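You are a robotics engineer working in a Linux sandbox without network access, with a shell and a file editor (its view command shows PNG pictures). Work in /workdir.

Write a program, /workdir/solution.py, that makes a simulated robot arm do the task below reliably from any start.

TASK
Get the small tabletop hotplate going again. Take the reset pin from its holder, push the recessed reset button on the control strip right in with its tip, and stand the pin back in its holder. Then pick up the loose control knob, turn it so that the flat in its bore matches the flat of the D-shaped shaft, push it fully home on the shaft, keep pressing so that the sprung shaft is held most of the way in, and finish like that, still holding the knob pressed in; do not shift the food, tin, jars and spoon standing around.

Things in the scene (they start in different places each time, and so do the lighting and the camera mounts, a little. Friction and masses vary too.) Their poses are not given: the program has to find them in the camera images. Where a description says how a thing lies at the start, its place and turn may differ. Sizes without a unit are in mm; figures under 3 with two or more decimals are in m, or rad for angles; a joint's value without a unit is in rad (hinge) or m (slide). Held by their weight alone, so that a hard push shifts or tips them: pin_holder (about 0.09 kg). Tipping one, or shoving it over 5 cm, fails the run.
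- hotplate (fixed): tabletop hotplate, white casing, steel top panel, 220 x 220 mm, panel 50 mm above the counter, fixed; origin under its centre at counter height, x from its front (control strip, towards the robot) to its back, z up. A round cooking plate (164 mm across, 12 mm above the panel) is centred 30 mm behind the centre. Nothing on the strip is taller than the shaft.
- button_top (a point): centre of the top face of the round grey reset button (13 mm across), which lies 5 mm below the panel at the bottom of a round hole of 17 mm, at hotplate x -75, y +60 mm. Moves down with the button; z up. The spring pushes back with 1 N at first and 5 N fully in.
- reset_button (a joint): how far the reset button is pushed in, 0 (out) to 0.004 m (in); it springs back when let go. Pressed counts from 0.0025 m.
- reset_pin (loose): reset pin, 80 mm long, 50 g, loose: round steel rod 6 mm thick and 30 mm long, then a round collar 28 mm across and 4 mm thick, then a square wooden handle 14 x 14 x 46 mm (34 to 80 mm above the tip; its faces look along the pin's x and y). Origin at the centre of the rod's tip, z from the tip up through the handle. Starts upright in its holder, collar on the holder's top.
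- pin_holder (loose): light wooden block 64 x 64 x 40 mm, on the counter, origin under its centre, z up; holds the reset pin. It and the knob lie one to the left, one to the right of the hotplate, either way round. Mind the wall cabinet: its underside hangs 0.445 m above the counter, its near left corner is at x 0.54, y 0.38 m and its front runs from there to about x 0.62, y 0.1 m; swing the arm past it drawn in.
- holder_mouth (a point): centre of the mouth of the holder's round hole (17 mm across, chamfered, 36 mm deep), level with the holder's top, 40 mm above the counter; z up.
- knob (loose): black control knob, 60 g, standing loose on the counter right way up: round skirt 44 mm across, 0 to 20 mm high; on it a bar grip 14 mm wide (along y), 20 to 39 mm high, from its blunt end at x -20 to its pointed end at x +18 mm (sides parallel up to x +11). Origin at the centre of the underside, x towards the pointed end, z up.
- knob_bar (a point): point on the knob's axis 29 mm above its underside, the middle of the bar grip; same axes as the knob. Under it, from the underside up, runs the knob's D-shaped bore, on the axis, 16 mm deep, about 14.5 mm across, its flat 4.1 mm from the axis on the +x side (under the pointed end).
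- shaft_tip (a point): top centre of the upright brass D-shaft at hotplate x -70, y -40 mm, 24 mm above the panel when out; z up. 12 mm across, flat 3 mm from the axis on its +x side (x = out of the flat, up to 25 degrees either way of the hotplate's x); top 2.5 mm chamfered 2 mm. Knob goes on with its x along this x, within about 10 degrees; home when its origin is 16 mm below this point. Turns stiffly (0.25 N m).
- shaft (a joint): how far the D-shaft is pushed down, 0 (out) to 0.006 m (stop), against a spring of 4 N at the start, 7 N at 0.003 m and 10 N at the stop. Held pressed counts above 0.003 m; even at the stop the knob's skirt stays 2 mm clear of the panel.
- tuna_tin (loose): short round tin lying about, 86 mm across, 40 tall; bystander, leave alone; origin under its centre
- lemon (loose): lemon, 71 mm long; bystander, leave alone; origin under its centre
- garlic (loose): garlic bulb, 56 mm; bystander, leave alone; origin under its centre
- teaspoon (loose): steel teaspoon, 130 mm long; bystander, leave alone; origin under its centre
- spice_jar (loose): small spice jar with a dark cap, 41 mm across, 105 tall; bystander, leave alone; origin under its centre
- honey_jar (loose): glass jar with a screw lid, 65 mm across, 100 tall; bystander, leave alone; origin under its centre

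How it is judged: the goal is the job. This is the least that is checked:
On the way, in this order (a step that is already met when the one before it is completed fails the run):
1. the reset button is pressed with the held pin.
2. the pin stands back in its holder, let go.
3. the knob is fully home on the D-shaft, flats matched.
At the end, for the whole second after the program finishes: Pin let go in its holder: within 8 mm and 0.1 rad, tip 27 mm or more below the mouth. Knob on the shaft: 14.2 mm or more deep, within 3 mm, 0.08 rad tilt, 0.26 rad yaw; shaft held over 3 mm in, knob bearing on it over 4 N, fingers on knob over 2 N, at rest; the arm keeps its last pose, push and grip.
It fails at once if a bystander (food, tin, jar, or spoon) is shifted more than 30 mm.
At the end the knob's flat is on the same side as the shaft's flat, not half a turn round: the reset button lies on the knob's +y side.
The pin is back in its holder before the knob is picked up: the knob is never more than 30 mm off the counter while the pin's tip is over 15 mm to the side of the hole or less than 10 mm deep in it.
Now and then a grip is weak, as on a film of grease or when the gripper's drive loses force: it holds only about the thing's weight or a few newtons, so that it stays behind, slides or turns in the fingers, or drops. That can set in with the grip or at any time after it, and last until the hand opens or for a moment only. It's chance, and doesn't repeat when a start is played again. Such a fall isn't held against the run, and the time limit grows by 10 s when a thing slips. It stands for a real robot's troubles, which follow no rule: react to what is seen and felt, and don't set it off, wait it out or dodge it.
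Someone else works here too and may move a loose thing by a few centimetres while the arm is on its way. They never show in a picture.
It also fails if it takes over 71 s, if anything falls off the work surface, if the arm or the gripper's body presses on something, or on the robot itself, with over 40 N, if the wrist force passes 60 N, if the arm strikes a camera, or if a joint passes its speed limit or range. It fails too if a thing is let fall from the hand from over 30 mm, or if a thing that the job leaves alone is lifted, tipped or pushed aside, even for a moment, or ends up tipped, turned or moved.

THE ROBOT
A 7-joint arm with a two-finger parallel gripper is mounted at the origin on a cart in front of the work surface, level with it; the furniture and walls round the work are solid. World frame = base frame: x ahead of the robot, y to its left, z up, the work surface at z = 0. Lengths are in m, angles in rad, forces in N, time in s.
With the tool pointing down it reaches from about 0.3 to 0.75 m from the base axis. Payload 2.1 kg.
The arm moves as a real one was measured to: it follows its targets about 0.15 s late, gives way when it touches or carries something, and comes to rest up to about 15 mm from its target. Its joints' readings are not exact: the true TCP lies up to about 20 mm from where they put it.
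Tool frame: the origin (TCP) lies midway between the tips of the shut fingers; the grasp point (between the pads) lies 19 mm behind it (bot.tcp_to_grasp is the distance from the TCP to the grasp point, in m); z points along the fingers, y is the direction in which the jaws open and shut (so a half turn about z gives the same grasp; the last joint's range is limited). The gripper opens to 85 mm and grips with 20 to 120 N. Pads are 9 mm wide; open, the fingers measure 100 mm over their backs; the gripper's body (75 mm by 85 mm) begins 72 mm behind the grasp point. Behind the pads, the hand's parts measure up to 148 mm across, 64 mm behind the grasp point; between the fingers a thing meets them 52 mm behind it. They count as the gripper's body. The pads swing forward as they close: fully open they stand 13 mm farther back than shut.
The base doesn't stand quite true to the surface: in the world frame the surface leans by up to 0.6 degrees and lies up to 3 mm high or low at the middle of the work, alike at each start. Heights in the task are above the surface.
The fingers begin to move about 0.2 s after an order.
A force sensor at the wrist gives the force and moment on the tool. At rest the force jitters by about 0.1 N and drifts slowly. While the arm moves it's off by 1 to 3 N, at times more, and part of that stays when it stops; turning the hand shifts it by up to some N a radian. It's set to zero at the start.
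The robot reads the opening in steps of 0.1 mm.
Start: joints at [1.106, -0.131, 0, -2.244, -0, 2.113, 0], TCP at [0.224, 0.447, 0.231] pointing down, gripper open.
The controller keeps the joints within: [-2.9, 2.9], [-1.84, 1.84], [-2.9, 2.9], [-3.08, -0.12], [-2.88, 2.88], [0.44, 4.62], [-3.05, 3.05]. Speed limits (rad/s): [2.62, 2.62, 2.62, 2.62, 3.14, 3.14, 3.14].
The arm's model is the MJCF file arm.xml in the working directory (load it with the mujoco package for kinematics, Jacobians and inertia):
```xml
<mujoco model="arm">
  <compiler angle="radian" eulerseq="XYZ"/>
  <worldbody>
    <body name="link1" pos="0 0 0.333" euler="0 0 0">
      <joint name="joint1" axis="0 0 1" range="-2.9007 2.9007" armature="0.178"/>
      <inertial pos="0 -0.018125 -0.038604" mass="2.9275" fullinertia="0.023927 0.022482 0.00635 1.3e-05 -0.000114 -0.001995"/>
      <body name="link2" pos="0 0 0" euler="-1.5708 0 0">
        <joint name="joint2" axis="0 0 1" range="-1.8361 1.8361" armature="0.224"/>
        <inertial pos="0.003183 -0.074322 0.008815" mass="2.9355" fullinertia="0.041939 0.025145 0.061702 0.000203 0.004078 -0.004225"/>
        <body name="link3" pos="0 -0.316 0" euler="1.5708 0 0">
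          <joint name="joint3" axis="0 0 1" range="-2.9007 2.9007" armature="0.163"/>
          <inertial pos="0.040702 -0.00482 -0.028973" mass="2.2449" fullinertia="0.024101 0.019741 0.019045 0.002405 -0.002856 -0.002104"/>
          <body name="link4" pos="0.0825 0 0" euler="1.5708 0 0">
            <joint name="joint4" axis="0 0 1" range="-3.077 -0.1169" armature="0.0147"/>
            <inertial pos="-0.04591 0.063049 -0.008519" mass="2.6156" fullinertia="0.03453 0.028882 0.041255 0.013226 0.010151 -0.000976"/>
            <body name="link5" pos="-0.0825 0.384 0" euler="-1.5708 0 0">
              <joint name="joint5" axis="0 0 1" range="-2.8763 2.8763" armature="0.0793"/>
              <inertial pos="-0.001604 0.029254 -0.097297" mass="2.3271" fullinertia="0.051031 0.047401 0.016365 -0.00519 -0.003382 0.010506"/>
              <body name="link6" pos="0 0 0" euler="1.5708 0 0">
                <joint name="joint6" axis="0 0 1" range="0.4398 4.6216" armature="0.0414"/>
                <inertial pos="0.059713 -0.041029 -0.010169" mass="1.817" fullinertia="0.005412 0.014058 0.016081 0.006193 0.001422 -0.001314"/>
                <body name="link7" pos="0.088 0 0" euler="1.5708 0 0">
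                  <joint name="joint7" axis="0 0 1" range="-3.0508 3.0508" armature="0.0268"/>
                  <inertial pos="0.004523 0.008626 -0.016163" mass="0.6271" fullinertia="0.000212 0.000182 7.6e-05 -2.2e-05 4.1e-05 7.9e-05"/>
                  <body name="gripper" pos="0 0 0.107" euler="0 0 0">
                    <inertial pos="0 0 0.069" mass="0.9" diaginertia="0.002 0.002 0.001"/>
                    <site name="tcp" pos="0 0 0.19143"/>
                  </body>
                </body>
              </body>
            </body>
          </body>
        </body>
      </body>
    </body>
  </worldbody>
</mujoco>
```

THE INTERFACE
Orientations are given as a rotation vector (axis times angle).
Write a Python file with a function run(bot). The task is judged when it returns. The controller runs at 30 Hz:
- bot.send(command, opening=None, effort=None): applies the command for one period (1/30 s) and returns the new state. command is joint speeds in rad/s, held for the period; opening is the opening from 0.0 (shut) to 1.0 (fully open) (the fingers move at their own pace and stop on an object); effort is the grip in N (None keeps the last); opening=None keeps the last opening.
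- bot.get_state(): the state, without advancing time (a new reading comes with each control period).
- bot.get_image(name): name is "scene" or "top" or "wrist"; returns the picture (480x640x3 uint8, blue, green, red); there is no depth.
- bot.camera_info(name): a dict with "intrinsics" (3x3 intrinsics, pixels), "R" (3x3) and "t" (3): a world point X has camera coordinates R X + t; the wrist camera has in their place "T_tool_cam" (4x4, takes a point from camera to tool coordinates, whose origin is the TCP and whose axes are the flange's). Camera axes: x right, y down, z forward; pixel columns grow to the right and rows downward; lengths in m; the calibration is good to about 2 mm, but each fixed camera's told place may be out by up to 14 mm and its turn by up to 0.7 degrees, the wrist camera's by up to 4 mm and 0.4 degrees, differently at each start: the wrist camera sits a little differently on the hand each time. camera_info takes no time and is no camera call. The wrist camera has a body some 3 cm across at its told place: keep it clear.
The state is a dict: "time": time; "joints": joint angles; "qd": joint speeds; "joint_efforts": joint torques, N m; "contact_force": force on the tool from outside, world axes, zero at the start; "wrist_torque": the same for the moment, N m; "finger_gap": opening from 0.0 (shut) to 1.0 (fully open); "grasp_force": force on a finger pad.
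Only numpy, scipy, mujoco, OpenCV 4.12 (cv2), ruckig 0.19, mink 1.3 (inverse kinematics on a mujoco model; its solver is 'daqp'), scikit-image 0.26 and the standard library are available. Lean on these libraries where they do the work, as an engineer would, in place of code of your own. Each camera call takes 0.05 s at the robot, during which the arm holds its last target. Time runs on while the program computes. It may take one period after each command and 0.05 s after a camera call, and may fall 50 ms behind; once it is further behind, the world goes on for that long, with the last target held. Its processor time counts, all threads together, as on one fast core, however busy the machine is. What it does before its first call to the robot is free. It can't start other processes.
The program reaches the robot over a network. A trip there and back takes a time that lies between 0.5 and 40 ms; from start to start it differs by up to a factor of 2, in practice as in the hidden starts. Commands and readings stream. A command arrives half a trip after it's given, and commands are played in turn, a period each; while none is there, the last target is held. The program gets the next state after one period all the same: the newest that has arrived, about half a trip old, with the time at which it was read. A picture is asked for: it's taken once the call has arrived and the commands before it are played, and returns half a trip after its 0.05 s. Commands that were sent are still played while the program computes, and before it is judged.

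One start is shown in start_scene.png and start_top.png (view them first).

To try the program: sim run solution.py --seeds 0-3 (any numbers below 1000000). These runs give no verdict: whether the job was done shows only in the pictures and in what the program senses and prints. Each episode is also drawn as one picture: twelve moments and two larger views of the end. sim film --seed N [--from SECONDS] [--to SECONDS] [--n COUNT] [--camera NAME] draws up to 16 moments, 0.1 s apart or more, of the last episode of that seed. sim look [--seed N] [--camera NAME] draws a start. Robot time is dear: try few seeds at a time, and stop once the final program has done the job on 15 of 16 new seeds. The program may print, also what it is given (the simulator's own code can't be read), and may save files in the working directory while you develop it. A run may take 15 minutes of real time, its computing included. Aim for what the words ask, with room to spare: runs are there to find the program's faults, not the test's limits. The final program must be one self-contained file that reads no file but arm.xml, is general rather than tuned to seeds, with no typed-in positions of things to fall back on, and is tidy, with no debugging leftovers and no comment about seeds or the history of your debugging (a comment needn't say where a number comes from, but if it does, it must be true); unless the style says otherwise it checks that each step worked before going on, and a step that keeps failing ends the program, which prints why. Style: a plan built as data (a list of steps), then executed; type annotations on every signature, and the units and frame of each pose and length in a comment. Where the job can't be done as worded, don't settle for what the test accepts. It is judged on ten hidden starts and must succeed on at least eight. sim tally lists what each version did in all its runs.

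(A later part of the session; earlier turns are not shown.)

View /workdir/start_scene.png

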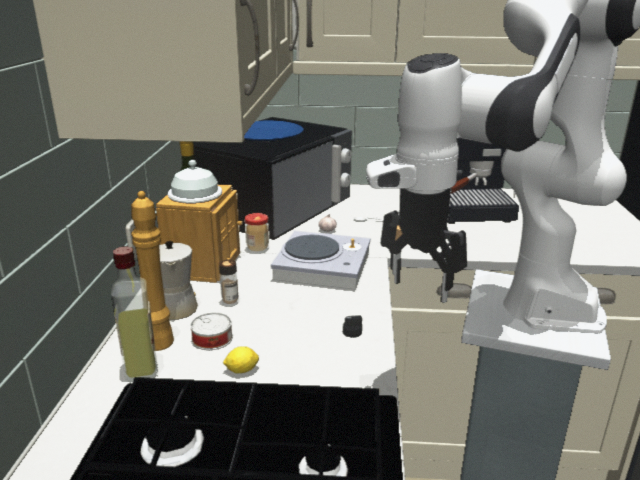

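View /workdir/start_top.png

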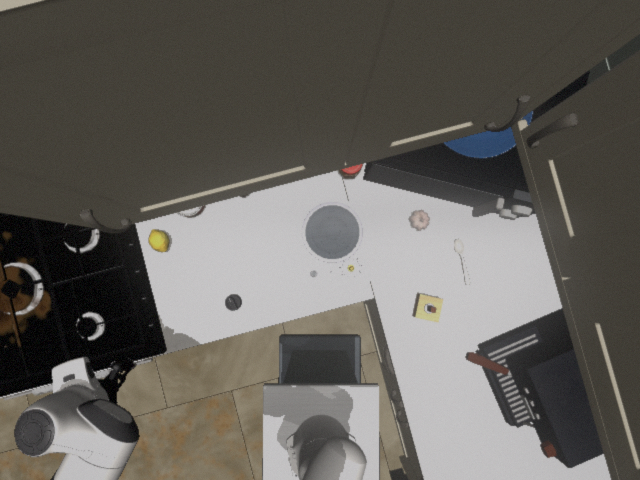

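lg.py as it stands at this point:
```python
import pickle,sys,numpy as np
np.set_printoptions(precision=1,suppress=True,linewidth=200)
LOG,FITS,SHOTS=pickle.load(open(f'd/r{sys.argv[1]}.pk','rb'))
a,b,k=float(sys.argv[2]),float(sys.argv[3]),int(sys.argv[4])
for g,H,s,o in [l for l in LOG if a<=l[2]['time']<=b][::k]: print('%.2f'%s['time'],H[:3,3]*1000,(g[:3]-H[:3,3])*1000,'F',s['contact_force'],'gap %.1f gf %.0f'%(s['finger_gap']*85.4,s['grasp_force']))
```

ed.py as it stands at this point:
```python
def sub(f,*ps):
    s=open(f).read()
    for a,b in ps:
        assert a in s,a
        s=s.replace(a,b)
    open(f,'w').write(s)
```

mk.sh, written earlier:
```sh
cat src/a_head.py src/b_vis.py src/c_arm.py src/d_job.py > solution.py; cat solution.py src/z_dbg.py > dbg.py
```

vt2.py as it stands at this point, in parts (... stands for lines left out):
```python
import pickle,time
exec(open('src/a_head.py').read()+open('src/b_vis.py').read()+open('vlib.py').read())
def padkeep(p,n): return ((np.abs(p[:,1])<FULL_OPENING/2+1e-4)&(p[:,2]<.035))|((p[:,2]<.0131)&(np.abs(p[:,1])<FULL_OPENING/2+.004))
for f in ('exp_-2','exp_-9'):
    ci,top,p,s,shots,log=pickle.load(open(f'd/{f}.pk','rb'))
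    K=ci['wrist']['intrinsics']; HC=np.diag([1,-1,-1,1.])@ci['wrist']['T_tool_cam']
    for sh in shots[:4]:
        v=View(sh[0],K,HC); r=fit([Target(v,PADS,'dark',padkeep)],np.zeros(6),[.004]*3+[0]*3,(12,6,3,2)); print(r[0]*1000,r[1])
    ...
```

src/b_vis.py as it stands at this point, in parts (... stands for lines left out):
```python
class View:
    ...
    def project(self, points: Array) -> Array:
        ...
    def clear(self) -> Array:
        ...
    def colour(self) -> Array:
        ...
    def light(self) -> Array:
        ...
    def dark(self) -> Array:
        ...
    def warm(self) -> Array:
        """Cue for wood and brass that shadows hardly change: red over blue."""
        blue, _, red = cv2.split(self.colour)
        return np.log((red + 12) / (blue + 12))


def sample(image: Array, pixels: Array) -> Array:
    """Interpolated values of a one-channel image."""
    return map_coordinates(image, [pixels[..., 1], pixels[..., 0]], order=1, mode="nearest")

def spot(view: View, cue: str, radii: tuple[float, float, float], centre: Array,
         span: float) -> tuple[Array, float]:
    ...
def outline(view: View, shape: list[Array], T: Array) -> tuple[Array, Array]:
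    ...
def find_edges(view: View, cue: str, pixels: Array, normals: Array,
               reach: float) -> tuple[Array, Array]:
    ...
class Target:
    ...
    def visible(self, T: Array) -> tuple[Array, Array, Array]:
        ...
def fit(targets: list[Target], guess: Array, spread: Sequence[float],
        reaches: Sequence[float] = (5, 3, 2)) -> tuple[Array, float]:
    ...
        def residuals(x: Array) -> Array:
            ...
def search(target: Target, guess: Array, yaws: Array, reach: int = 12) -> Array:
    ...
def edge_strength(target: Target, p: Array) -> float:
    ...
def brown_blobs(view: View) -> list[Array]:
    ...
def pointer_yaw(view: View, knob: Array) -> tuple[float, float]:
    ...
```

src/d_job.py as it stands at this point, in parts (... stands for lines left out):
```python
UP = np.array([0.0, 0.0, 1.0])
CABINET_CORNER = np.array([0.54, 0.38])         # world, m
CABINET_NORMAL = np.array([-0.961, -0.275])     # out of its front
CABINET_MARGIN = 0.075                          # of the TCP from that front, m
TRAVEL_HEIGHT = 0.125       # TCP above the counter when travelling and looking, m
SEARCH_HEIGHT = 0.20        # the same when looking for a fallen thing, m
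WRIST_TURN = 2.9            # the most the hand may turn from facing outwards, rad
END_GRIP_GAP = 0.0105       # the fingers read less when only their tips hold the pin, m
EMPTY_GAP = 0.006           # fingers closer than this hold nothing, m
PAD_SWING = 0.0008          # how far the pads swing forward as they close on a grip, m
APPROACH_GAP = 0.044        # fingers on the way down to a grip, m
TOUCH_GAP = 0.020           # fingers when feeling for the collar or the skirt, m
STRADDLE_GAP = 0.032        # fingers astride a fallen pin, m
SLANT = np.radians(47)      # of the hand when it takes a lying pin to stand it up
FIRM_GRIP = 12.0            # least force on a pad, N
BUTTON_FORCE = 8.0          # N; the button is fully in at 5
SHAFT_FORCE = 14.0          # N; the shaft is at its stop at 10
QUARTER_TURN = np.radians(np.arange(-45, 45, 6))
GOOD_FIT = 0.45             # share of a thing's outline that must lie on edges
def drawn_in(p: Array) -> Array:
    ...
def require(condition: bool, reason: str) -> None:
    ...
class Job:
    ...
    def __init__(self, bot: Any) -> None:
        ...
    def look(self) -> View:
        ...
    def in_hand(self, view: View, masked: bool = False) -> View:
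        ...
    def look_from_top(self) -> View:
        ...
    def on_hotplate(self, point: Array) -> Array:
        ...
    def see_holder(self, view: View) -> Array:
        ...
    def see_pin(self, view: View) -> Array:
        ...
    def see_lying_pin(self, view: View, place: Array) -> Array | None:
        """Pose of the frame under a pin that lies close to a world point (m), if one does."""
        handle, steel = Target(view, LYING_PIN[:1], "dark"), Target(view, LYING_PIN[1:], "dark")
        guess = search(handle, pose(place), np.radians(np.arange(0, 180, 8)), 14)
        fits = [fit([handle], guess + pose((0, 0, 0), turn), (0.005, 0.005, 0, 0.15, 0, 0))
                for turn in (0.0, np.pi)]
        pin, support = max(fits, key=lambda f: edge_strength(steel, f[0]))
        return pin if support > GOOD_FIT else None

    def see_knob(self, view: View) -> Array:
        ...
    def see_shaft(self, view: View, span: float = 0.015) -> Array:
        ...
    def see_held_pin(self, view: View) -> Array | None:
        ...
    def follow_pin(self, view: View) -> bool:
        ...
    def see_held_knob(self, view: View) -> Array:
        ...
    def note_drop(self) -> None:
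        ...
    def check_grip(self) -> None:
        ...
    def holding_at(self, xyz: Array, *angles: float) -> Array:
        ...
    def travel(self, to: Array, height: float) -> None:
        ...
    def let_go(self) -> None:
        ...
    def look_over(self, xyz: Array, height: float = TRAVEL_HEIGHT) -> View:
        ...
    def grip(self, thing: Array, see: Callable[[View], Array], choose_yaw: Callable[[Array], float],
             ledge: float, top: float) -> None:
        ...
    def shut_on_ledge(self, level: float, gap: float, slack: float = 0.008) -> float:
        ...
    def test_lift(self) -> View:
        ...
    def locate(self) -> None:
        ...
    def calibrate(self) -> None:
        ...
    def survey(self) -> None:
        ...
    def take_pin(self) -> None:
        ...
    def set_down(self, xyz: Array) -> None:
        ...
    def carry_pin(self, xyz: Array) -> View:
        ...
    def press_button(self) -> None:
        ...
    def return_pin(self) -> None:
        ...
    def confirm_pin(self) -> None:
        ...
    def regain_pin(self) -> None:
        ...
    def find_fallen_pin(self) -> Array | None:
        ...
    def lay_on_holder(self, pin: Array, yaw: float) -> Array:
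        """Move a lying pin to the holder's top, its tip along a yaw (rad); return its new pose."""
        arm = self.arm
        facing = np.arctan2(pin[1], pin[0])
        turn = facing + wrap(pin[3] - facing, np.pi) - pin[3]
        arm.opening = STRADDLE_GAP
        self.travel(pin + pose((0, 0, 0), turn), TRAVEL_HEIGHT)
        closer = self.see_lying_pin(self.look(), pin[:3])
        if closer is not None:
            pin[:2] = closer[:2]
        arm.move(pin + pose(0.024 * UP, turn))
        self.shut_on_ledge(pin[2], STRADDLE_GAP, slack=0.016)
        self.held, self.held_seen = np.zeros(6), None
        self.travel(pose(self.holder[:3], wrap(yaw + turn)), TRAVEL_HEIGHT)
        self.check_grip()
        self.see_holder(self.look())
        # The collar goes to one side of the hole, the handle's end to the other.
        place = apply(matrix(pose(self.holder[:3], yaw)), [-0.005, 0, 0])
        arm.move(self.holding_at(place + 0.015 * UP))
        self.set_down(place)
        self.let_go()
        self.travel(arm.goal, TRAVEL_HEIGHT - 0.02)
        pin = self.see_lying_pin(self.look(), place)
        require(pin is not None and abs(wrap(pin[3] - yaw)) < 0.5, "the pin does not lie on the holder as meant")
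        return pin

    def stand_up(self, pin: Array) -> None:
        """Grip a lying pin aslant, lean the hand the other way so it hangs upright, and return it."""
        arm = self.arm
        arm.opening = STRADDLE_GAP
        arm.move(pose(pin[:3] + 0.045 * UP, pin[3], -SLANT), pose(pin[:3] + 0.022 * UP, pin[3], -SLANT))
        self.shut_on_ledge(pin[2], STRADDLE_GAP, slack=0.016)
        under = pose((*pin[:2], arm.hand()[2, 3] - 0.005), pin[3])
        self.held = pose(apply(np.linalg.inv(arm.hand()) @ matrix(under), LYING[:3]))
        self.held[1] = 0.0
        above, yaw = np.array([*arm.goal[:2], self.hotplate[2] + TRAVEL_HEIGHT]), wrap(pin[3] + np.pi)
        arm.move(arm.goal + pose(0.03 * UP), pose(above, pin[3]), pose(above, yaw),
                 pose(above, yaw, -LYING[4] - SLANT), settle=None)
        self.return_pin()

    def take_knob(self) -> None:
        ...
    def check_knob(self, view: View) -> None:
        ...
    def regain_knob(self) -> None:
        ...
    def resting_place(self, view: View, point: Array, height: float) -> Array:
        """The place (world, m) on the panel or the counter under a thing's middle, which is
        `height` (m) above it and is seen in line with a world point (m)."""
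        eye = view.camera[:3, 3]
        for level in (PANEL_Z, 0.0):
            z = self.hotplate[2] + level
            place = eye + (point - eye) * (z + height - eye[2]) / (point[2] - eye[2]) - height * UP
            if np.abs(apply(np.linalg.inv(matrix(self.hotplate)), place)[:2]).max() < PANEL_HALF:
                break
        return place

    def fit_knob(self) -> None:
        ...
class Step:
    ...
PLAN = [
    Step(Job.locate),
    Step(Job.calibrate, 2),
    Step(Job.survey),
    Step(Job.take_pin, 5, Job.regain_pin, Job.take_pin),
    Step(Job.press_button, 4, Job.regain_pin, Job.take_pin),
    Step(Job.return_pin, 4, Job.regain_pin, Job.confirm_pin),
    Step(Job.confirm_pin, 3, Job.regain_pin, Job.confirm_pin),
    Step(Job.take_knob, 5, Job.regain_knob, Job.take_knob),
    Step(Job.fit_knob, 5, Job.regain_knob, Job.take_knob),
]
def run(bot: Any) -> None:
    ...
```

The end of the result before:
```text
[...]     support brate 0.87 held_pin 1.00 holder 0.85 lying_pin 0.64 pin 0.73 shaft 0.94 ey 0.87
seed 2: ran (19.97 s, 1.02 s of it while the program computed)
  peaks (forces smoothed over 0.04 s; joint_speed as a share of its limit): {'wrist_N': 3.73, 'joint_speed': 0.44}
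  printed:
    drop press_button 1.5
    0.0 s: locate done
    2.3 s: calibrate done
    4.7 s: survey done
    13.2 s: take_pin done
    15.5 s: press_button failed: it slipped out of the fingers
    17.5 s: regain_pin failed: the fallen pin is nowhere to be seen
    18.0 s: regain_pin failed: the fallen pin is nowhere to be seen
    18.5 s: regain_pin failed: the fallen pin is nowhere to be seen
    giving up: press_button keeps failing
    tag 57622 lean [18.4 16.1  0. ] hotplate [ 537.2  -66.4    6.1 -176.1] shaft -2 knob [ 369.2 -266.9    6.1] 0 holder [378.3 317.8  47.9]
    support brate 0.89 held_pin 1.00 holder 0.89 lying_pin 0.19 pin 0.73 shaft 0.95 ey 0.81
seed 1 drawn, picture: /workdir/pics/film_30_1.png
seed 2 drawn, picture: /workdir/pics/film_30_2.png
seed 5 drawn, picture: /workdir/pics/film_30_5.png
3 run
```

```bash
cd /workdir; python - <<'E'
import pickle,cv2,numpy as np
np.set_printoptions(precision=2,suppress=True,linewidth=200)
LOG,FITS,SHOTS=pickle.load(open(f'd/r69566.pk','rb'))
for g,H,s,o in LOG[-75::4]: print('%.2f'%s['time'],g,H[:3,3],s['joints'],s['contact_force'])
T=[SHOTS[-1][1]]
LOG,FITS,SHOTS=pickle.load(open(f'd/r57622.pk','rb')); T.append(SHOTS[-1][1])
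LOG,FITS,SHOTS=pickle.load(open(f'd/r13625.pk','rb')); print([round(s[0],1) for s in SHOTS]); T+= [s[1] for s in SHOTS[11:15]]
cv2.imwrite('m.png',np.vstack([np.hstack(T[i:i+2]) for i in (0,2,4)]))
E
```

View /workdir/m.png

```text
34.52 [ 0.43 -0.27  0.11  1.45 -0.02  0.  ] [ 0.43 -0.27  0.11] [-0.56  0.06  0.   -2.37 -0.02  2.44 -2.05] [-0.56 -0.36  0.01]
34.66 [ 0.43 -0.27  0.11  1.31 -0.06  0.  ] [ 0.43 -0.27  0.11] [-0.57  0.06  0.   -2.36  0.02  2.43 -1.99] [-0.27 -0.32  0.34]
34.79 [ 0.43 -0.27  0.11  1.11 -0.11  0.  ] [ 0.43 -0.27  0.11] [-0.59  0.07  0.   -2.35  0.08  2.42 -1.89] [ 1.19 -1.09  0.14]
34.92 [ 0.43 -0.27  0.11  0.87 -0.17  0.  ] [ 0.43 -0.27  0.11] [-0.62  0.07  0.   -2.36  0.18  2.43 -1.76] [ 1.   -1.35 -0.14]
35.06 [ 0.43 -0.27  0.11  0.63 -0.23  0.  ] [ 0.43 -0.27  0.11] [-0.64  0.06  0.   -2.4   0.3   2.48 -1.63] [-0.52 -1.04 -0.55]
35.19 [ 0.43 -0.27  0.11  0.39 -0.3   0.  ] [ 0.43 -0.28  0.11] [-0.64  0.03  0.   -2.46  0.42  2.57 -1.52] [ 0.79 -0.59 -0.23]
35.33 [ 0.43 -0.27  0.1   0.15 -0.36  0.  ] [ 0.43 -0.28  0.1 ] [-0.63 -0.    0.   -2.54  0.57  2.69 -1.41] [ 0.5  -1.21  0.21]
35.46 [ 0.43 -0.27  0.1  -0.09 -0.42  0.  ] [ 0.43 -0.27  0.1 ] [-0.58 -0.03  0.   -2.61  0.76  2.84 -1.32] [ 0.82 -0.66  0.52]
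35.59 [ 0.43 -0.27  0.1  -0.33 -0.49  0.  ] [ 0.43 -0.27  0.1 ] [-0.49 -0.03  0.   -2.66  1.01  3.01 -1.3 ] [-1.95 -1.57 -0.44]
35.73 [ 0.43 -0.27  0.1  -0.57 -0.55  0.  ] [ 0.45 -0.28  0.12] [-0.37  0.01 -0.   -2.61  1.3   3.19 -1.42] [0.87 5.83 1.86]
35.86 [ 0.43 -0.28  0.1  -0.81 -0.61  0.  ] [ 0.45 -0.35  0.12] [-0.36  0.13 -0.06 -2.45  1.5   3.3  -1.61] [-6.4   3.54 -3.97]
35.99 [ 0.43 -0.28  0.1  -1.05 -0.68  0.  ] [ 0.44 -0.44  0.14] [-0.44  0.19 -0.15 -2.33  1.45  3.25 -1.67] [ 1.04 -9.06  1.24]
36.12 [ 0.43 -0.28  0.1  -1.28 -0.74  0.  ] [ 0.48 -0.34  0.13] [-0.53  0.08 -0.05 -2.44  1.27  2.93 -1.54] [  1.53 -14.52   2.77]
36.26 [ 0.43 -0.28  0.09 -1.45 -0.78  0.  ] [ 0.46 -0.08  0.06] [-0.36  0.03  0.06 -2.61  0.99  2.64 -1.21] [ 2.57  6.78 -2.71]
36.39 [ 0.45 -0.04  0.05 -1.51 -0.8   0.  ] [ 0.44 -0.04  0.05] [-0.25  0.06  0.03 -2.57  0.65  2.54 -0.84] [10.8  -5.69  3.09]
36.52 [ 0.45 -0.04  0.05 -1.51 -0.8   0.  ] [ 0.38 -0.02  0.04] [-0.2   0.14 -0.   -2.46  0.33  2.22 -0.58] [  5.42 -10.44   6.48]
36.66 [ 0.45 -0.04  0.05 -1.51 -0.8   0.  ] [0.31 0.03 0.01] [ 0.01  0.28  0.03 -2.41  0.06  2.1  -0.29] [ 4.13 -3.67 -5.05]
36.79 [ 0.45 -0.04  0.05 -1.51 -0.8   0.  ] [ 0.32  0.06 -0.01] [ 0.29  0.35  0.04 -2.37 -0.24  2.11  0.08] [-12.13  -1.36  -2.18]
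36.92 [ 0.33  0.06 -0.   -1.51 -0.8   0.  ] [0.35 0.04 0.01] [ 0.41  0.3   0.01 -2.41 -0.51  2.1   0.41] [-14.82  15.61   7.13]
[0.0, 2.0, 2.2, 3.4, 4.5, 6.3, 7.4, 9.7, 11.9, 12.8, 14.6, 16.9, 18.6, 27.6, 29.2, 35.2, 38.6]
```

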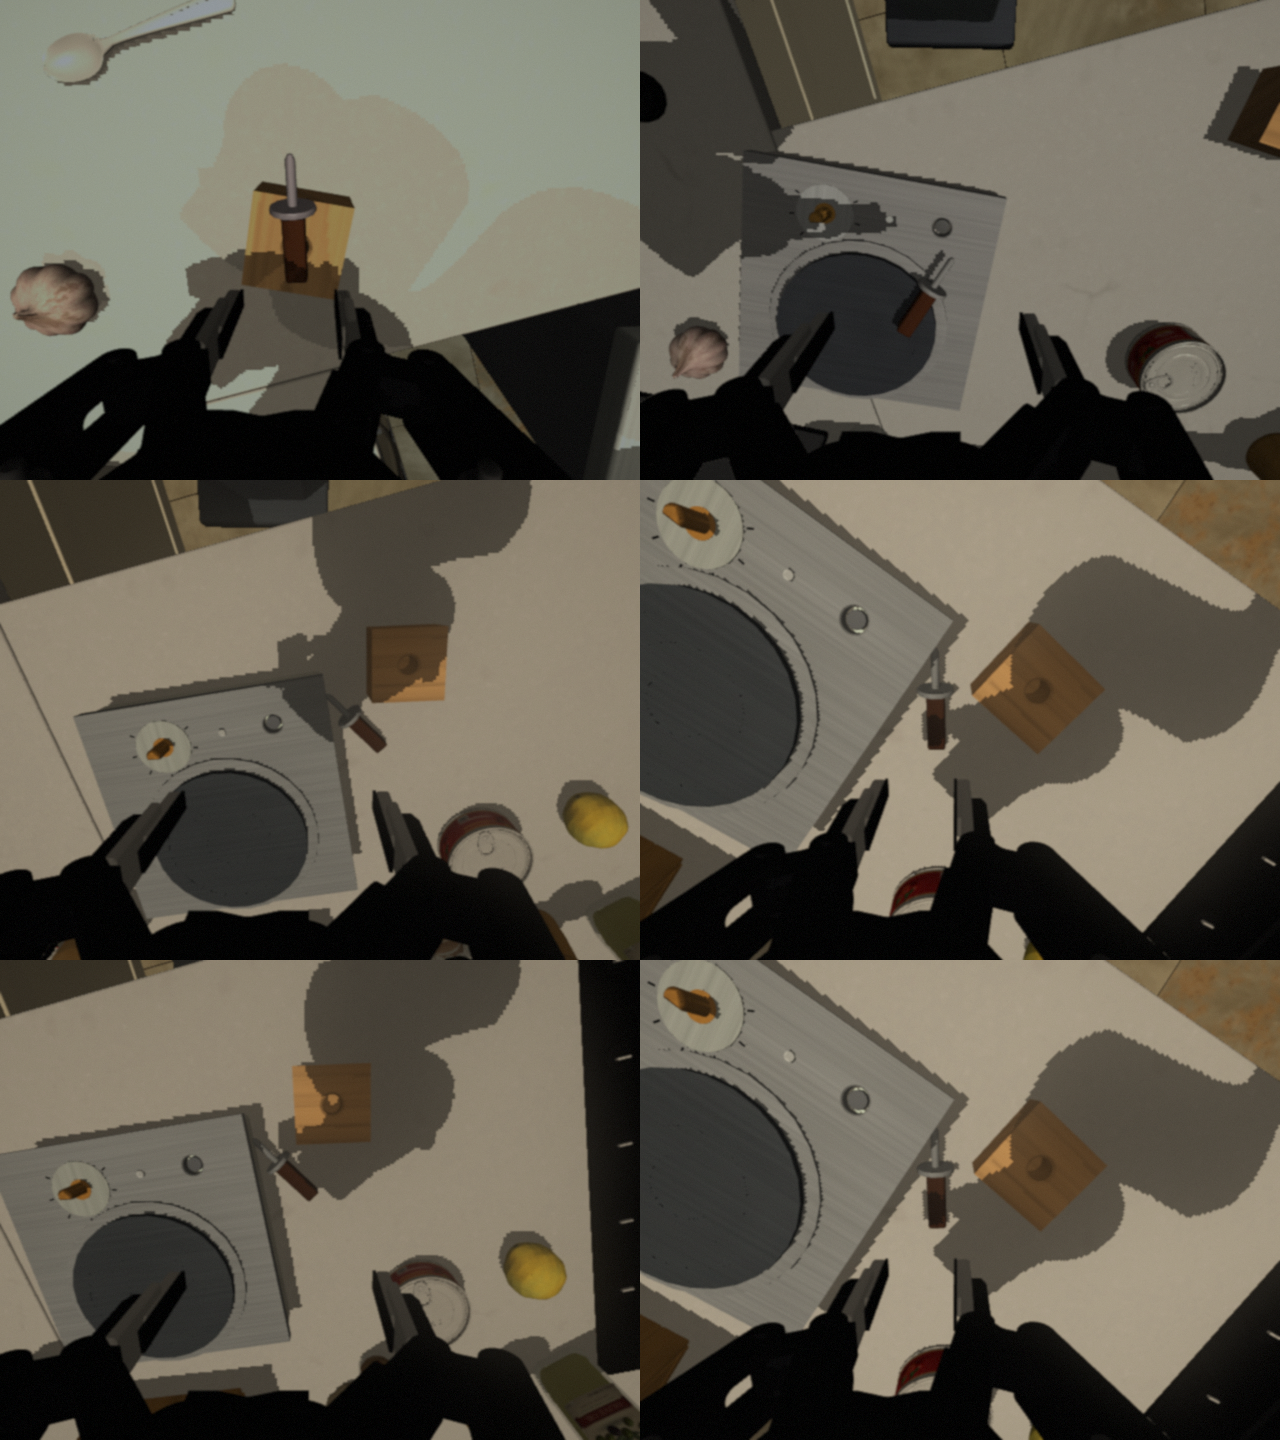

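```bash
cd /workdir; python lg.py 13625 19.5 23.5 3; python lg.py 13625 31 35 4; python - <<'E'
from ed import sub
sub('src/b_vis.py',('''        return np.log((red + 12) / (blue + 12))
''','''        return np.log((red + 12) / (blue + 12))

    @cached_property
    def brown(self) -> Array:
        """Cue for the pin's handle on any background."""
        return self.dark + self.warm
'''))
sub('src/d_job.py',('Target(view, LYING_PIN[:1], "dark")','Target(view, LYING_PIN[:1], "brown")'),
('''        arm.move(pose(pin[:3] + 0.045 * UP, pin[3], -SLANT), pose(pin[:3] + 0.022 * UP, pin[3], -SLANT))
''','''        arm.move(pose(arm.goal[:3], pin[3]), settle=None)   # turning while aslant would cross a singularity
        arm.move(pose(pin[:3] + 0.045 * UP, pin[3], -SLANT), pose(pin[:3] + 0.022 * UP, pin[3], -SLANT))
'''),("        turn = facing + wrap(pin[3] - facing, np.pi) - pin[3]\n","        turn = 0.0 if abs(wrap(pin[3] - facing)) < WRIST_TURN else np.pi\n        require(np.linalg.norm(drawn_in(pin) - pin) < 0.012, \"the pin lies too far under the cabinet\")\n"),
('''on the panel or the counter under a thing's middle, which is
        `height` (m) above it and is seen in line with a world point (m)."""
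        eye = view.camera[:3, 3]
        for level in (PANEL_Z, 0.0):
            z = self.hotplate[2] + level
            place = eye + (point - eye) * (z + height - eye[2]) / (point[2] - eye[2]) - height * UP
            if np.abs(apply(np.linalg.inv(matrix(self.hotplate)), place)[:2]).max() < PANEL_HALF:
                break
        return place
''','''on the plate, the panel or the counter under a thing's middle,
        which is `height` (m) above it and is seen in line with a world point (m)."""
        eye = view.camera[:3, 3]
        plate, panel, counter = (
            eye + (point - eye) * (self.hotplate[2] + level + height - eye[2]) / (point[2] - eye[2]) - height * UP
            for level in (PLATE_CENTRE[2], PANEL_Z, 0.0))
        if np.linalg.norm(plate - self.on_hotplate(PLATE_CENTRE)) < PLATE_RADIUS:
            return plate
        on_panel = np.abs(apply(np.linalg.inv(matrix(self.hotplate)), panel)[:2]).max() < PANEL_HALF
        return panel if on_panel else counter
'''))
E
```

```text
19.50 [516.4 199.1  31.6] [-1.1 -0.3 -0.2] F [-1.2 -0.3 -0.6] gap 32.0 gf 0
19.60 [516.5 199.2  31.4] [-1.3 -0.4 -0.2] F [-1.4 -0.7  0.1] gap 32.0 gf 0
19.70 [516.4 199.2  31.5] [-1.2 -0.3 -0.3] F [-1.3 -0.6  0.5] gap 32.0 gf 0
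19.80 [516.1 199.   31.3] [-0.9 -0.2 -0.1] F [-1.  -0.8  0.2] gap 32.0 gf 0
19.90 [516.  199.   31.3] [-0.7 -0.1 -1.3] F [-1.2 -0.7 -0.2] gap 32.0 gf 0
20.00 [515.9 198.9  31.1] [-0.6 -0.1 -4.6] F [-1.1 -0.5  0.4] gap 32.0 gf 0
20.10 [515.4 198.8  28.7] [-0.2  0.1 -5.2] F [-1.2  0.1 -0.2] gap 32.0 gf 0
20.20 [515.  198.7  24.7] [ 0.3  0.2 -4.3] F [-1.2  0.2  0.8] gap 32.0 gf 0
20.30 [514.9 198.7  20.6] [ 0.4  0.2 -3.6] F [-1.1 -0.4 -0.5] gap 32.0 gf 0
20.40 [515.  198.7  17.1] [ 0.2  0.1 -3.8] F [-1.2 -0.4 -0.1] gap 32.0 gf 0
20.50 [515.1 198.8  13.5] [ 0.2  0.  -2.7] F [-0.9 -0.3  0.1] gap 32.0 gf 0
20.60 [514.9 198.8  10.4] [ 0.4  0.  -1.2] F [-1.4 -0.9 -0.1] gap 32.0 gf 0
20.70 [514.9 198.9   8.8] [ 0.3 -0.  -1.3] F [-1.  -0.7  0.7] gap 32.0 gf 0
20.80 [515.1 199.    7.9] [ 0.1 -0.1 -1.8] F [-1.1 -0.9  0.4] gap 32.0 gf 0
20.90 [515.2 199.    7.1] [ 0.1 -0.2 -2.6] F [-3.8 -2.5  4.2] gap 32.0 gf 2
21.00 [515.2 199.    7.1] [0.  0.  1.5] F [-3.4 -1.5  5.3] gap 32.0 gf 3
21.10 [515.2 199.    7.4] [0.  0.  1.2] F [-0.8 -0.7 -0.2] gap 32.0 gf 0
21.20 [515.4 199.    8.6] [-0.2 -0.  -0. ] F [-0.6 -0.3 -0.4] gap 32.0 gf 0
21.30 [515.5 199.1   9.4] [-0.3 -0.1 -0.8] F [-0.8  0.   0.4] gap 19.9 gf 0
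21.40 [515.6 199.1   9.5] [-0.4 -0.1 -0.9] F [-0.9 -0.4  2.6] gap 10.7 gf 60
21.50 [515.6 199.1   9.5] [-0.4 -0.1 -0.8] F [-1.3 -0.4  2.5] gap 10.7 gf 60
21.60 [515.6 199.1   9.5] [-0.4 -0.1  0.7] F [-0.8  0.3  0.7] gap 11.3 gf 52
21.70 [515.4 199.   10.4] [-0.2 -0.   6.7] F [-1.3 -0.5 -0.9] gap 13.8 gf 3
21.80 [515.6 199.2  17.4] [-0.5 -0.2 15.2] F [-0.9 -0.1 -1.4] gap 13.8 gf 2
21.90 [516.2 199.7  35. ] [-1.  -0.7 19.5] F [-2.3 -1.4 -1.1] gap 7.8 gf 0
22.00 [516.  200.   60.8] [-0.8 -1.  18.3] F [-1.3 -0.3 -0.8] gap 0.0 gf 0
22.10 [515.4 199.6  88.1] [-0.3 -0.6 14.2] F [-0.6  0.4  0.8] gap 0.0 gf 0
22.20 [514.4 199.1 111. ] [ 0.8 -0.1  9.1] F [-0.7 -0.6  1.2] gap 0.0 gf 0
22.30 [513.8 198.8 125.9] [1.3 0.3 3.4] F [-0.6 -0.2  1.8] gap 0.0 gf 0
22.40 [514.1 198.8 131.4] [-0.4  1.4  0.6] F [-1.  -0.4  1. ] gap 0.0 gf 0
22.50 [512.7 200.3 131.1] [-2.9  1.7  1.1] F [-1.1 -0.8  0.5] gap 0.0 gf 0
22.60 [508.7 202.7 130.3] [-3.1  0.9  1.9] F [-0.9  0.3  0. ] gap 0.0 gf 0
22.70 [504.7 204.8 131.3] [-3.2  0.6  0.9] F [-1.5 -1.5  0.1] gap 0.0 gf 0
22.80 [500.5 206.2 132.6] [-3.1  1.  -0.4] F [-2.4  0.1  0.3] gap 0.0 gf 0
22.90 [496.  207.3 133.1] [-2.7  1.5 -0.9] F [-1.7 -0.8  0.6] gap 0.0 gf 0
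23.00 [491.6 209.  132.7] [-2.4  1.7 -0.5] F [-3.   0.2  1. ] gap 0.0 gf 0
23.10 [487.5 211.  132.1] [-2.4  1.3  0.1] F [-4.7  0.3 -1.6] gap 0.0 gf 0
23.20 [483.6 213.1 131.8] [-2.6  1.   0.4] F [-3.   0.4 -0.1] gap 0.0 gf 0
23.30 [479.6 214.8 131.8] [-2.7  1.   0.4] F [-4.7  1.1  1. ] gap 0.0 gf 0
23.40 [475.4 216.4 132. ] [-2.7  1.2  0.2] F [-5.6  0.8  0.3] gap 0.0 gf 0
23.50 [471.1 218.  132.1] [-2.5  1.3  0.1] F [-5.2  1.1 -0.8] gap 0.0 gf 0
31.02 [515.4 197.1  18.7] [ 0.5  0.4 -3.3] F [-1.1 -1.  -0.3] gap 32.0 gf 0
31.15 [515.6 197.2  14.2] [ 0.3  0.3 -2.9] F [-1.4 -0.  -0. ] gap 32.0 gf 0
31.28 [515.6 197.3   9.9] [ 0.3  0.2 -0.8] F [-1.1 -0.7  0.2] gap 32.0 gf 0
31.42 [515.9 197.4   8. ] [ 0.  0. -1.] F [-1.  -0.6  0.6] gap 32.0 gf 0
31.55 [516.  197.5   7.1] [-0.1 -0.  -1.6] F [-3.6 -1.5  7.6] gap 32.0 gf 4
31.68 [516.1 197.5   7.2] [-0.  -0.   1.4] F [-3.4 -1.3  3.8] gap 32.0 gf 2
31.82 [516.3 197.6   8.3] [-0.3 -0.1  0.3] F [-1.7 -0.4  0.4] gap 32.0 gf 0
31.95 [516.4 197.6   8.9] [-0.3 -0.1 -0.3] F [-1.2  0.2  0.2] gap 14.8 gf 0
32.08 [516.5 197.6   9.1] [-0.4 -0.1 -0.5] F [-0.7 -0.4  1.7] gap 10.9 gf 60
32.22 [516.5 197.6   9.1] [-0.4 -0.1  1.1] F [-0.8 -0.4  1.4] gap 10.9 gf 60
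32.35 [516.1 197.4  11.8] [-0.   0.1  9.5] F [-1.9  0.  -1.3] gap 10.9 gf 60
32.48 [516.5 197.5  27.7] [-0.5  0.  18.9] F [-1.7  0.8 -5.9] gap 10.9 gf 60
32.62 [516.1 199.4  59.1] [-0.1 -1.9 20. ] F [-1.4  0.  -1.4] gap 10.9 gf 60
32.75 [515.7 198.3  95.5] [ 0.3 -0.8 13.6] F [-1.7 -0.6  1.8] gap 10.9 gf 60
32.88 [514.6 197.  122.1] [1.5 0.5 5. ] F [-0.9  0.2  1.9] gap 10.9 gf 60
33.02 [514.3 196.9 131.5] [0.2 1.8 0.6] F [-1.5 -0.6  0.7] gap 10.9 gf 60
33.15 [511.8 198.7 130.6] [-2.7  2.5  1.6] F [-1.4  0.2 -0. ] gap 10.9 gf 60
33.28 [506.6 202.  130.4] [-3.1  1.6  1.8] F [-0.2 -1.1  0.2] gap 10.9 gf 60
33.42 [500.9 204.5 132. ] [-3.   1.6  0.2] F [-2.5 -0.  -0.8] gap 10.9 gf 60
33.55 [494.8 206.3 132.6] [-2.4  2.2 -0.4] F [-3.9  0.6 -0.8] gap 10.9 gf 60
33.68 [489.  208.8 132. ] [-2.2  2.2  0.2] F [-3.4  1.1  0.6] gap 10.9 gf 60
33.82 [483.6 211.6 131.5] [-2.4  1.8  0.7] F [-3.7  0.4 -0.7] gap 10.9 gf 60
33.95 [478.2 214.2 131.5] [-2.6  1.7  0.7] F [-4.9  0.1 -1.1] gap 10.9 gf 60
34.08 [472.5 216.5 131.7] [-2.4  1.8  0.5] F [-5.7  2.1 -0.8] gap 10.9 gf 60
34.22 [466.7 218.9 131.8] [-2.2  1.8  0.4] F [-6.4  2.  -1.1] gap 10.9 gf 60
34.35 [460.9 221.4 131.7] [-2.1  1.7  0.5] F [-5.6  2.6 -0.7] gap 10.9 gf 60
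34.48 [455.4 224.  131.7] [-2.1  1.6  0.5] F [-5.3  4.3 -0.3] gap 10.9 gf 60
34.62 [449.8 226.7 131.6] [-2.1  1.4  0.6] F [-5.3  4.8  0.4] gap 10.9 gf 60
34.75 [444.3 229.2 131.6] [-0.5  1.   0.6] F [-5.6  4.3 -0.6] gap 10.9 gf 60
34.88 [441.9 230.9 131.7] [ 1.8 -0.4  0.5] F [-5.1  5.7 -0.3] gap 10.9 gf 60
```

```bash
cd /workdir; sh mk.sh;  (cat dbg.py; echo "CASES=[]; FORCED={13625:('press_button',0.75),69566:('return_pin',0.6),57622:('press_button',1.5)}"; cat src/z_drop.py) > drop.py; sim run drop.py --seeds 1,5
```

```text
seed 1: ran (30.27 s, 1.0 s of it while the program computed)
  peaks (forces smoothed over 0.04 s; joint_speed as a share of its limit): {'wrist_N': 21.81, 'joint_speed': 0.61}
  printed:
    drop press_button 0.75
    0.0 s: locate done
    2.0 s: calibrate done
    4.5 s: survey done
    12.5 s: take_pin done
    14.3 s: press_button failed: it slipped out of the fingers
    20.8 s: regain_pin failed: the fingertips did not come to rest beside the grip
    21.4 s: regain_pin failed: the hand bumped into something
    29.0 s: regain_pin failed: the fingertips did not come to rest beside the grip
    giving up: press_button keeps failing
    tag 13625 lean [20.  13.2  0. ] hotplate [577.1  62.7   7.2 170.5] shaft 4 knob [ 450.7 -278.5    7.2] 0 holder [443.6 230.5  47.8]
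    support brate 0.87 held_pin 1.00 holder 0.92 lying_pin 0.26 pin 0.68 shaft 0.91 ey 0.91
seed 5: ran (68.43 s, 1.33 s of it while the program computed)
  peaks (forces smoothed over 0.04 s; joint_speed as a share of its limit): {'wrist_N': 14.77, 'joint_speed': 0.67}
  printed:
    drop return_pin 0.6
    0.0 s: locate done
    2.0 s: calibrate done
    4.6 s: survey done
    12.9 s: take_pin done
    DBG button True 2.2 mm
    17.8 s: press_button done
    20.1 s: return_pin failed: it slipped out of the fingers
    DBG holder [ 3.4  1.3 -7.2]
    50.4 s: regain_pin done
    52.8 s: confirm_pin done
    61.1 s: take_knob done
    DBG knob True 18.4 mm 9.5 N [-0.4  0. ]
    67.1 s: fit_knob done
    tag 69566 lean [17.8 17.3  0. ] hotplate [540.4  51.3   6.6 -98.3] shaft -6 knob [383.6 324.7   6.1] -46 holder [ 427.5 -277.9   47.7]
    support brate 0.87 held_knob 0.82 held_pin 0.62 holder 0.17 knob 0.84 lying_pin 0.71 pin 0.73 shaft 0.94 ey 0.87
seed 1 drawn, picture: /workdir/pics/film_32_1.png
seed 5 drawn, picture: /workdir/pics/film_32_5.png
2 run
```

```bash
cd /workdir; python - <<'E'
import pickle,cv2,numpy as np
LOG,FITS,SHOTS=pickle.load(open(f'd/r69566.pk','rb')); S=[s for s in SHOTS if 42<s[0]<53]; print([round(s[0],1) for s in S]); T=[s[1] for s in S][-4:]
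for f in FITS:
    if 30<f[1]<53: print('%.1f'%f[1],f[0],(f[3]*1000).round(1),f[4])
LOG,FITS,SHOTS=pickle.load(open(f'd/r13625.pk','rb')); T+= [s[1] for s in SHOTS[11:13]]
cv2.imwrite('m.png',np.vstack([np.hstack(T[i:i+2]) for i in (0,2,4)]))
E
python lg.py 69566 47.5 50.5 4; python lg.py 69566 65.5 68 2;  python lg.py 13625 19 21.5 4
```

View /workdir/m.png

```text
[44.7, 45.8, 46.8, 47.8, 49.8, 52.8]
31.1 see_holder [ 427.2 -278.1   48.2 -225.4    0.     0. ] 0.9440559440559441
31.1 see_holder [ 427.2 -278.1   48.2 -225.5    0.     0. ] 0.9440559440559441
34.6 see_lying_pin [ 427.6 -274.8   48.2 1519.7    0.     0. ] 0.79375
34.6 see_lying_pin [ 427.5 -276.3   48.2 4678.9    0.     0. ] 0.83125
44.7 see_held_pin [ 49.2   0.  -60.2   0.    0.    0. ] 0.6923076923076923
44.7 see_holder [ 423.6 -278.8   48.3  -69.5    0.     0. ] 0.7083333333333334
44.7 see_holder [ 424.7 -262.8   47.6  -74.8    0.     0. ] 0.7692307692307693
45.8 see_held_pin [ 49.2   0.  -59.8   0.    0.    0. ] 0.6153846153846154
45.8 see_holder [ 413.2 -266.9   45.8 -155.1    0.     0. ] 0.38461538461538464
45.8 see_holder [ 417.  -236.1   47.5  -61.9    0.     0. ] 0.8333333333333334
46.8 see_held_pin [ 49.2   0.  -60.4   0.    0.    0. ] 0.6153846153846154
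46.8 see_holder [ 420.2 -244.8   37.6  311.5    0.     0. ] 0.16666666666666666
46.8 see_holder [ 435.2 -269.2   47.9 -218.     0.     0. ] 0.8160919540229885
47.8 see_held_pin [ 49.2   0.  -59.6   0.    0.    0. ] 0.7692307692307693
47.8 see_holder [ 428.  -270.7   34.8  -46.3    0.     0. ] 0.6071428571428571
47.8 see_holder [ 427.4 -241.7   47.5  -54.7    0.     0. ] 0.782608695652174
49.8 see_held_pin [ 49.2   0.  -59.9   0.    0.    0. ] 0.6153846153846154
49.8 see_holder [ 420.1 -249.7   47.6  -60.3    0.     0. ] 0.2127659574468085
49.8 see_holder [ 433.2 -270.6   47.8 -213.8    0.     0. ] 0.8111111111111111
52.8 see_holder [ 427.5 -277.9   47.7 -228.3    0.     0. ] 1.0
52.8 see_holder [ 427.5 -277.9   47.7 -228.4    0.     0. ] 1.0
52.8 see_holder [ 427.5 -277.9   47.7 -228.3    0.     0. ] 1.0
52.8 see_holder [ 427.5 -277.9   47.7 -228.5    0.     0. ] 1.0
52.8 see_pin [ 431.  -275.8   17.7 -134.2    0.     0. ] 0.8582089552238806
47.51 [ 436.3 -275.6  117.4] [-1.3  1.   0.9] F [-0.5  2.8 -3.2] gap 10.9 gf 60
47.64 [ 436.  -274.4  117.5] [-1.  -0.2  0.8] F [-0.8  2.4 -3.2] gap 10.9 gf 60
47.88 [ 435.5 -274.4  118.3] [-0.6 -0.2  0. ] F [-0.3  2.2 -3.2] gap 10.9 gf 60
48.02 [ 435.5 -274.4  118.3] [-0.5 -0.2 -3.3] F [-0.6  2.5 -3.2] gap 10.9 gf 60
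48.15 [ 435.2 -274.3  115.9] [-0.3 -0.3 -7.6] F [-0.6  2.5 -3.1] gap 10.9 gf 60
48.28 [ 434.  -274.1  107.6] [ 1.  -0.5 -6. ] F [-0.1  2.4 -2.8] gap 10.9 gf 60
48.42 [ 434.1 -274.3   99.2] [ 0.8 -0.3 -4.3] F [-1.   1.8 -3.8] gap 10.9 gf 60
48.55 [ 435.1 -274.6   92.3] [-0.1 -0.  -4. ] F [-1.4  1.8 -2.9] gap 10.9 gf 60
48.68 [ 435.4 -274.6   85.6] [-0.4  0.  -3.2] F [-0.   2.3 -3. ] gap 10.9 gf 60
48.82 [ 435.1 -274.5   79.9] [-0.1 -0.1 -0.7] F [-0.6  1.7 -3.2] gap 10.9 gf 60
48.95 [ 435.5 -274.5   77.3] [-0.5 -0.1 -1.5] F [-0.8  1.4 -3.5] gap 10.9 gf 60
49.08 [ 435.7 -274.3   75.2] [-0.7 -0.3 -2.7] F [-0.8  2.7 -3.1] gap 10.9 gf 60
49.22 [ 435.2 -274.3   72.1] [-0.2 -0.3 -2.8] F [-0.6  2.5 -3.4] gap 10.9 gf 60
49.35 [ 434.9 -274.4   68.8] [ 0.1 -0.2 -2.8] F [-0.8  2.8  0.8] gap 10.9 gf 61
49.48 [ 436.4 -275.    68.8] [-0.3  0.1  0.1] F [-2.   2.3  0.3] gap 10.9 gf 61
49.62 [ 436.7 -274.9   69.1] [-0.6  0.  -0.2] F [-0.9  2.  -3.2] gap 10.9 gf 60
49.75 [ 436.5 -274.8   69. ] [-0.4 -0.1 -0.1] F [-1.   1.8 -2.3] gap 10.9 gf 60
50.00 [ 436.5 -274.8   69. ] [-0.4 -0.1 -0.1] F [-0.9  1.8 -2.3] gap 10.9 gf 60
50.13 [ 436.4 -274.8   69. ] [-0.3 -0.1 -0.1] F [-1.   1.9 -2.4] gap 18.0 gf 0
50.27 [ 436.4 -274.8   69. ] [-0.3 -0.1 -0.1] F [-0.9  1.9 -2.4] gap 38.1 gf 0
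50.40 [ 436.5 -274.8   69. ] [-0.4 -0.1 -0.1] F [-1.   2.  -2.3] gap 44.0 gf 0
65.50 [468.7  18.2  92.1] [ 0.  -0.1 -1.7] F [ 2.5 -1.1 -0.3] gap 10.9 gf 60
65.57 [468.7  18.2  90.9] [ 0.  -0.1 -1.8] F [ 2.1 -0.9  0.1] gap 10.9 gf 60
65.63 [468.7  18.1  89.6] [ 0.  -0.  -1.8] F [ 1.9 -0.7 -0.4] gap 10.9 gf 60
65.70 [468.7  18.   88.3] [ 0.   0.  -1.8] F [ 1.9 -1.4 -0.1] gap 10.9 gf 60
65.77 [468.7  18.1  87.4] [-0.1  0.  -2.3] F [ 1.3 -0.8  3.5] gap 10.9 gf 61
65.83 [468.7  18.1  87.3] [-0.1  0.  -3.6] F [ 1.3 -0.9  4. ] gap 10.9 gf 61
65.90 [468.7  18.1  87.2] [-0.2  0.  -4.8] F [ 1.5 -1.   4.2] gap 10.9 gf 61
65.97 [468.7  18.1  86.9] [-0.2  0.  -5.8] F [ 1.4 -0.9  4.5] gap 10.9 gf 61
66.03 [468.7  18.1  86.2] [-0.2 -0.  -6.4] F [ 1.2 -1.3  5.3] gap 10.9 gf 61
66.10 [468.7  18.1  85.3] [-0.3 -0.  -6.9] F [ 1.2 -1.   5.8] gap 10.9 gf 61
66.17 [468.7  18.1  84.5] [-0.5 -0.  -7.4] F [ 0.8 -0.9  6.6] gap 10.9 gf 61
66.23 [468.7  18.1  83.7] [-0.7 -0.  -8. ] F [-0.1 -0.8 12.3] gap 10.9 gf 62
66.30 [468.8  18.1  83.7] [-1.2 -0.  -9. ] F [-0.3 -0.9 11.2] gap 10.9 gf 62
66.37 [468.7  18.1  83.7] [ -1.5  -0.  -10.2] F [-0.2 -0.9 11.9] gap 10.9 gf 62
66.43 [468.7  18.1  83.6] [ -1.9  -0.  -11. ] F [-0.4 -0.9 13.1] gap 10.9 gf 62
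66.50 [468.7  18.1  83.6] [ -2.3  -0.  -11.5] F [-0.5 -0.9 14.3] gap 10.9 gf 62
66.57 [468.6  18.1  83.6] [ -2.7  -0.  -11.6] F [-0.4 -0.9 14.6] gap 10.9 gf 62
66.63 [468.5  18.1  83.6] [ -2.5  -0.  -11.6] F [ 1.5 -1.  11.7] gap 10.9 gf 62
66.70 [468.3  18.1  83.7] [ -2.3  -0.1 -11.7] F [ 3.6 -1.2  9.4] gap 10.9 gf 61
66.77 [468.3  18.1  83.7] [ -2.3  -0.1 -11.7] F [ 3.6 -1.2  9.3] gap 10.9 gf 61
66.83 [468.3  18.1  83.7] [ -2.3  -0.1 -11.7] F [ 3.5 -1.1  9.4] gap 10.9 gf 61
66.90 [468.3  18.1  83.7] [ -2.3  -0.1 -11.7] F [ 3.6 -1.   9.4] gap 10.9 gf 61
66.97 [468.3  18.1  83.7] [ -2.3  -0.1 -11.7] F [ 3.6 -1.1  9.4] gap 10.9 gf 61
67.03 [468.3  18.1  83.7] [ -2.3  -0.1 -11.7] F [ 3.7 -1.1  9.3] gap 10.9 gf 61
19.00 [517.8 191.9 132. ] [ 0.  -0.6  0.2] F [-2.5  6.4  0.2] gap 32.0 gf 0
19.26 [517.8 191.9 132. ] [ 0.  -0.6  0. ] F [-2.6  6.2  0.1] gap 32.0 gf 0
19.39 [517.7 191.8 131.3] [ 0.2 -0.4 -4.5] F [-2.2  6.1  0.6] gap 32.0 gf 0
19.52 [517.5 191.4 122.5] [  0.3   0.4 -13.7] F [-2.9  6.3  1.2] gap 32.0 gf 0
19.66 [517.3 191.5  98. ] [  0.5   0.8 -16.5] F [-4.2  6.6  1. ] gap 32.0 gf 0
19.79 [517.7 192.2  66.8] [  0.    0.7 -12.7] F [-1.5  5.7 -0.2] gap 32.0 gf 0
19.93 [518.4 193.2  41.8] [-0.8  0.1 -5.5] F [-2.9  6.6 -1.8] gap 32.0 gf 0
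20.06 [518.9 193.8  32.7] [-1.2 -0.4 -1.3] F [-8.4  7.2  6.8] gap 32.0 gf 3
20.19 [519.  194.2  33.2] [-1.3 -0.8 -2. ] F [-2.5  7.5  0.3] gap 32.0 gf 0
20.32 [518.7 194.1  32.8] [-1.  -0.7 -1.6] F [-1.6  7.3  2.1] gap 32.0 gf 1
20.46 [518.7 194.1  32.8] [-1.  -0.7 -1.6] F [-1.4  7.4  1.8] gap 32.0 gf 1
20.59 [518.7 194.1  32.7] [-1.  -0.6 -4.9] F [-1.4  7.1  2.4] gap 32.0 gf 1
20.73 [519.  194.2  32.1] [-1.3 -0.8 -5.8] F [-4.4  6.1  8.9] gap 32.0 gf 3
20.86 [519.1 194.2  33. ] [-0.1 -0.   0.6] F [-3.4  6.6  0.9] gap 32.0 gf 0
20.99 [519.2 194.1  34.2] [-0.2  0.1 -0.7] F [-2.3  7.   0.1] gap 34.4 gf 0
21.12 [516.2 198.6  33.2] [ 2.8 -4.4  0.4] F [-3.1  7.8 -0.2] gap 44.0 gf 0
21.26 [517.2 196.8  33.2] [ 1.8 -2.6  1. ] F [-5.  11.1  0.6] gap 44.0 gf 1
21.39 [517.2 196.8  34.2] [ 1.7 -2.6  7.8] F [ -6.1  22.2 -16.5] gap 46.2 gf 10
```

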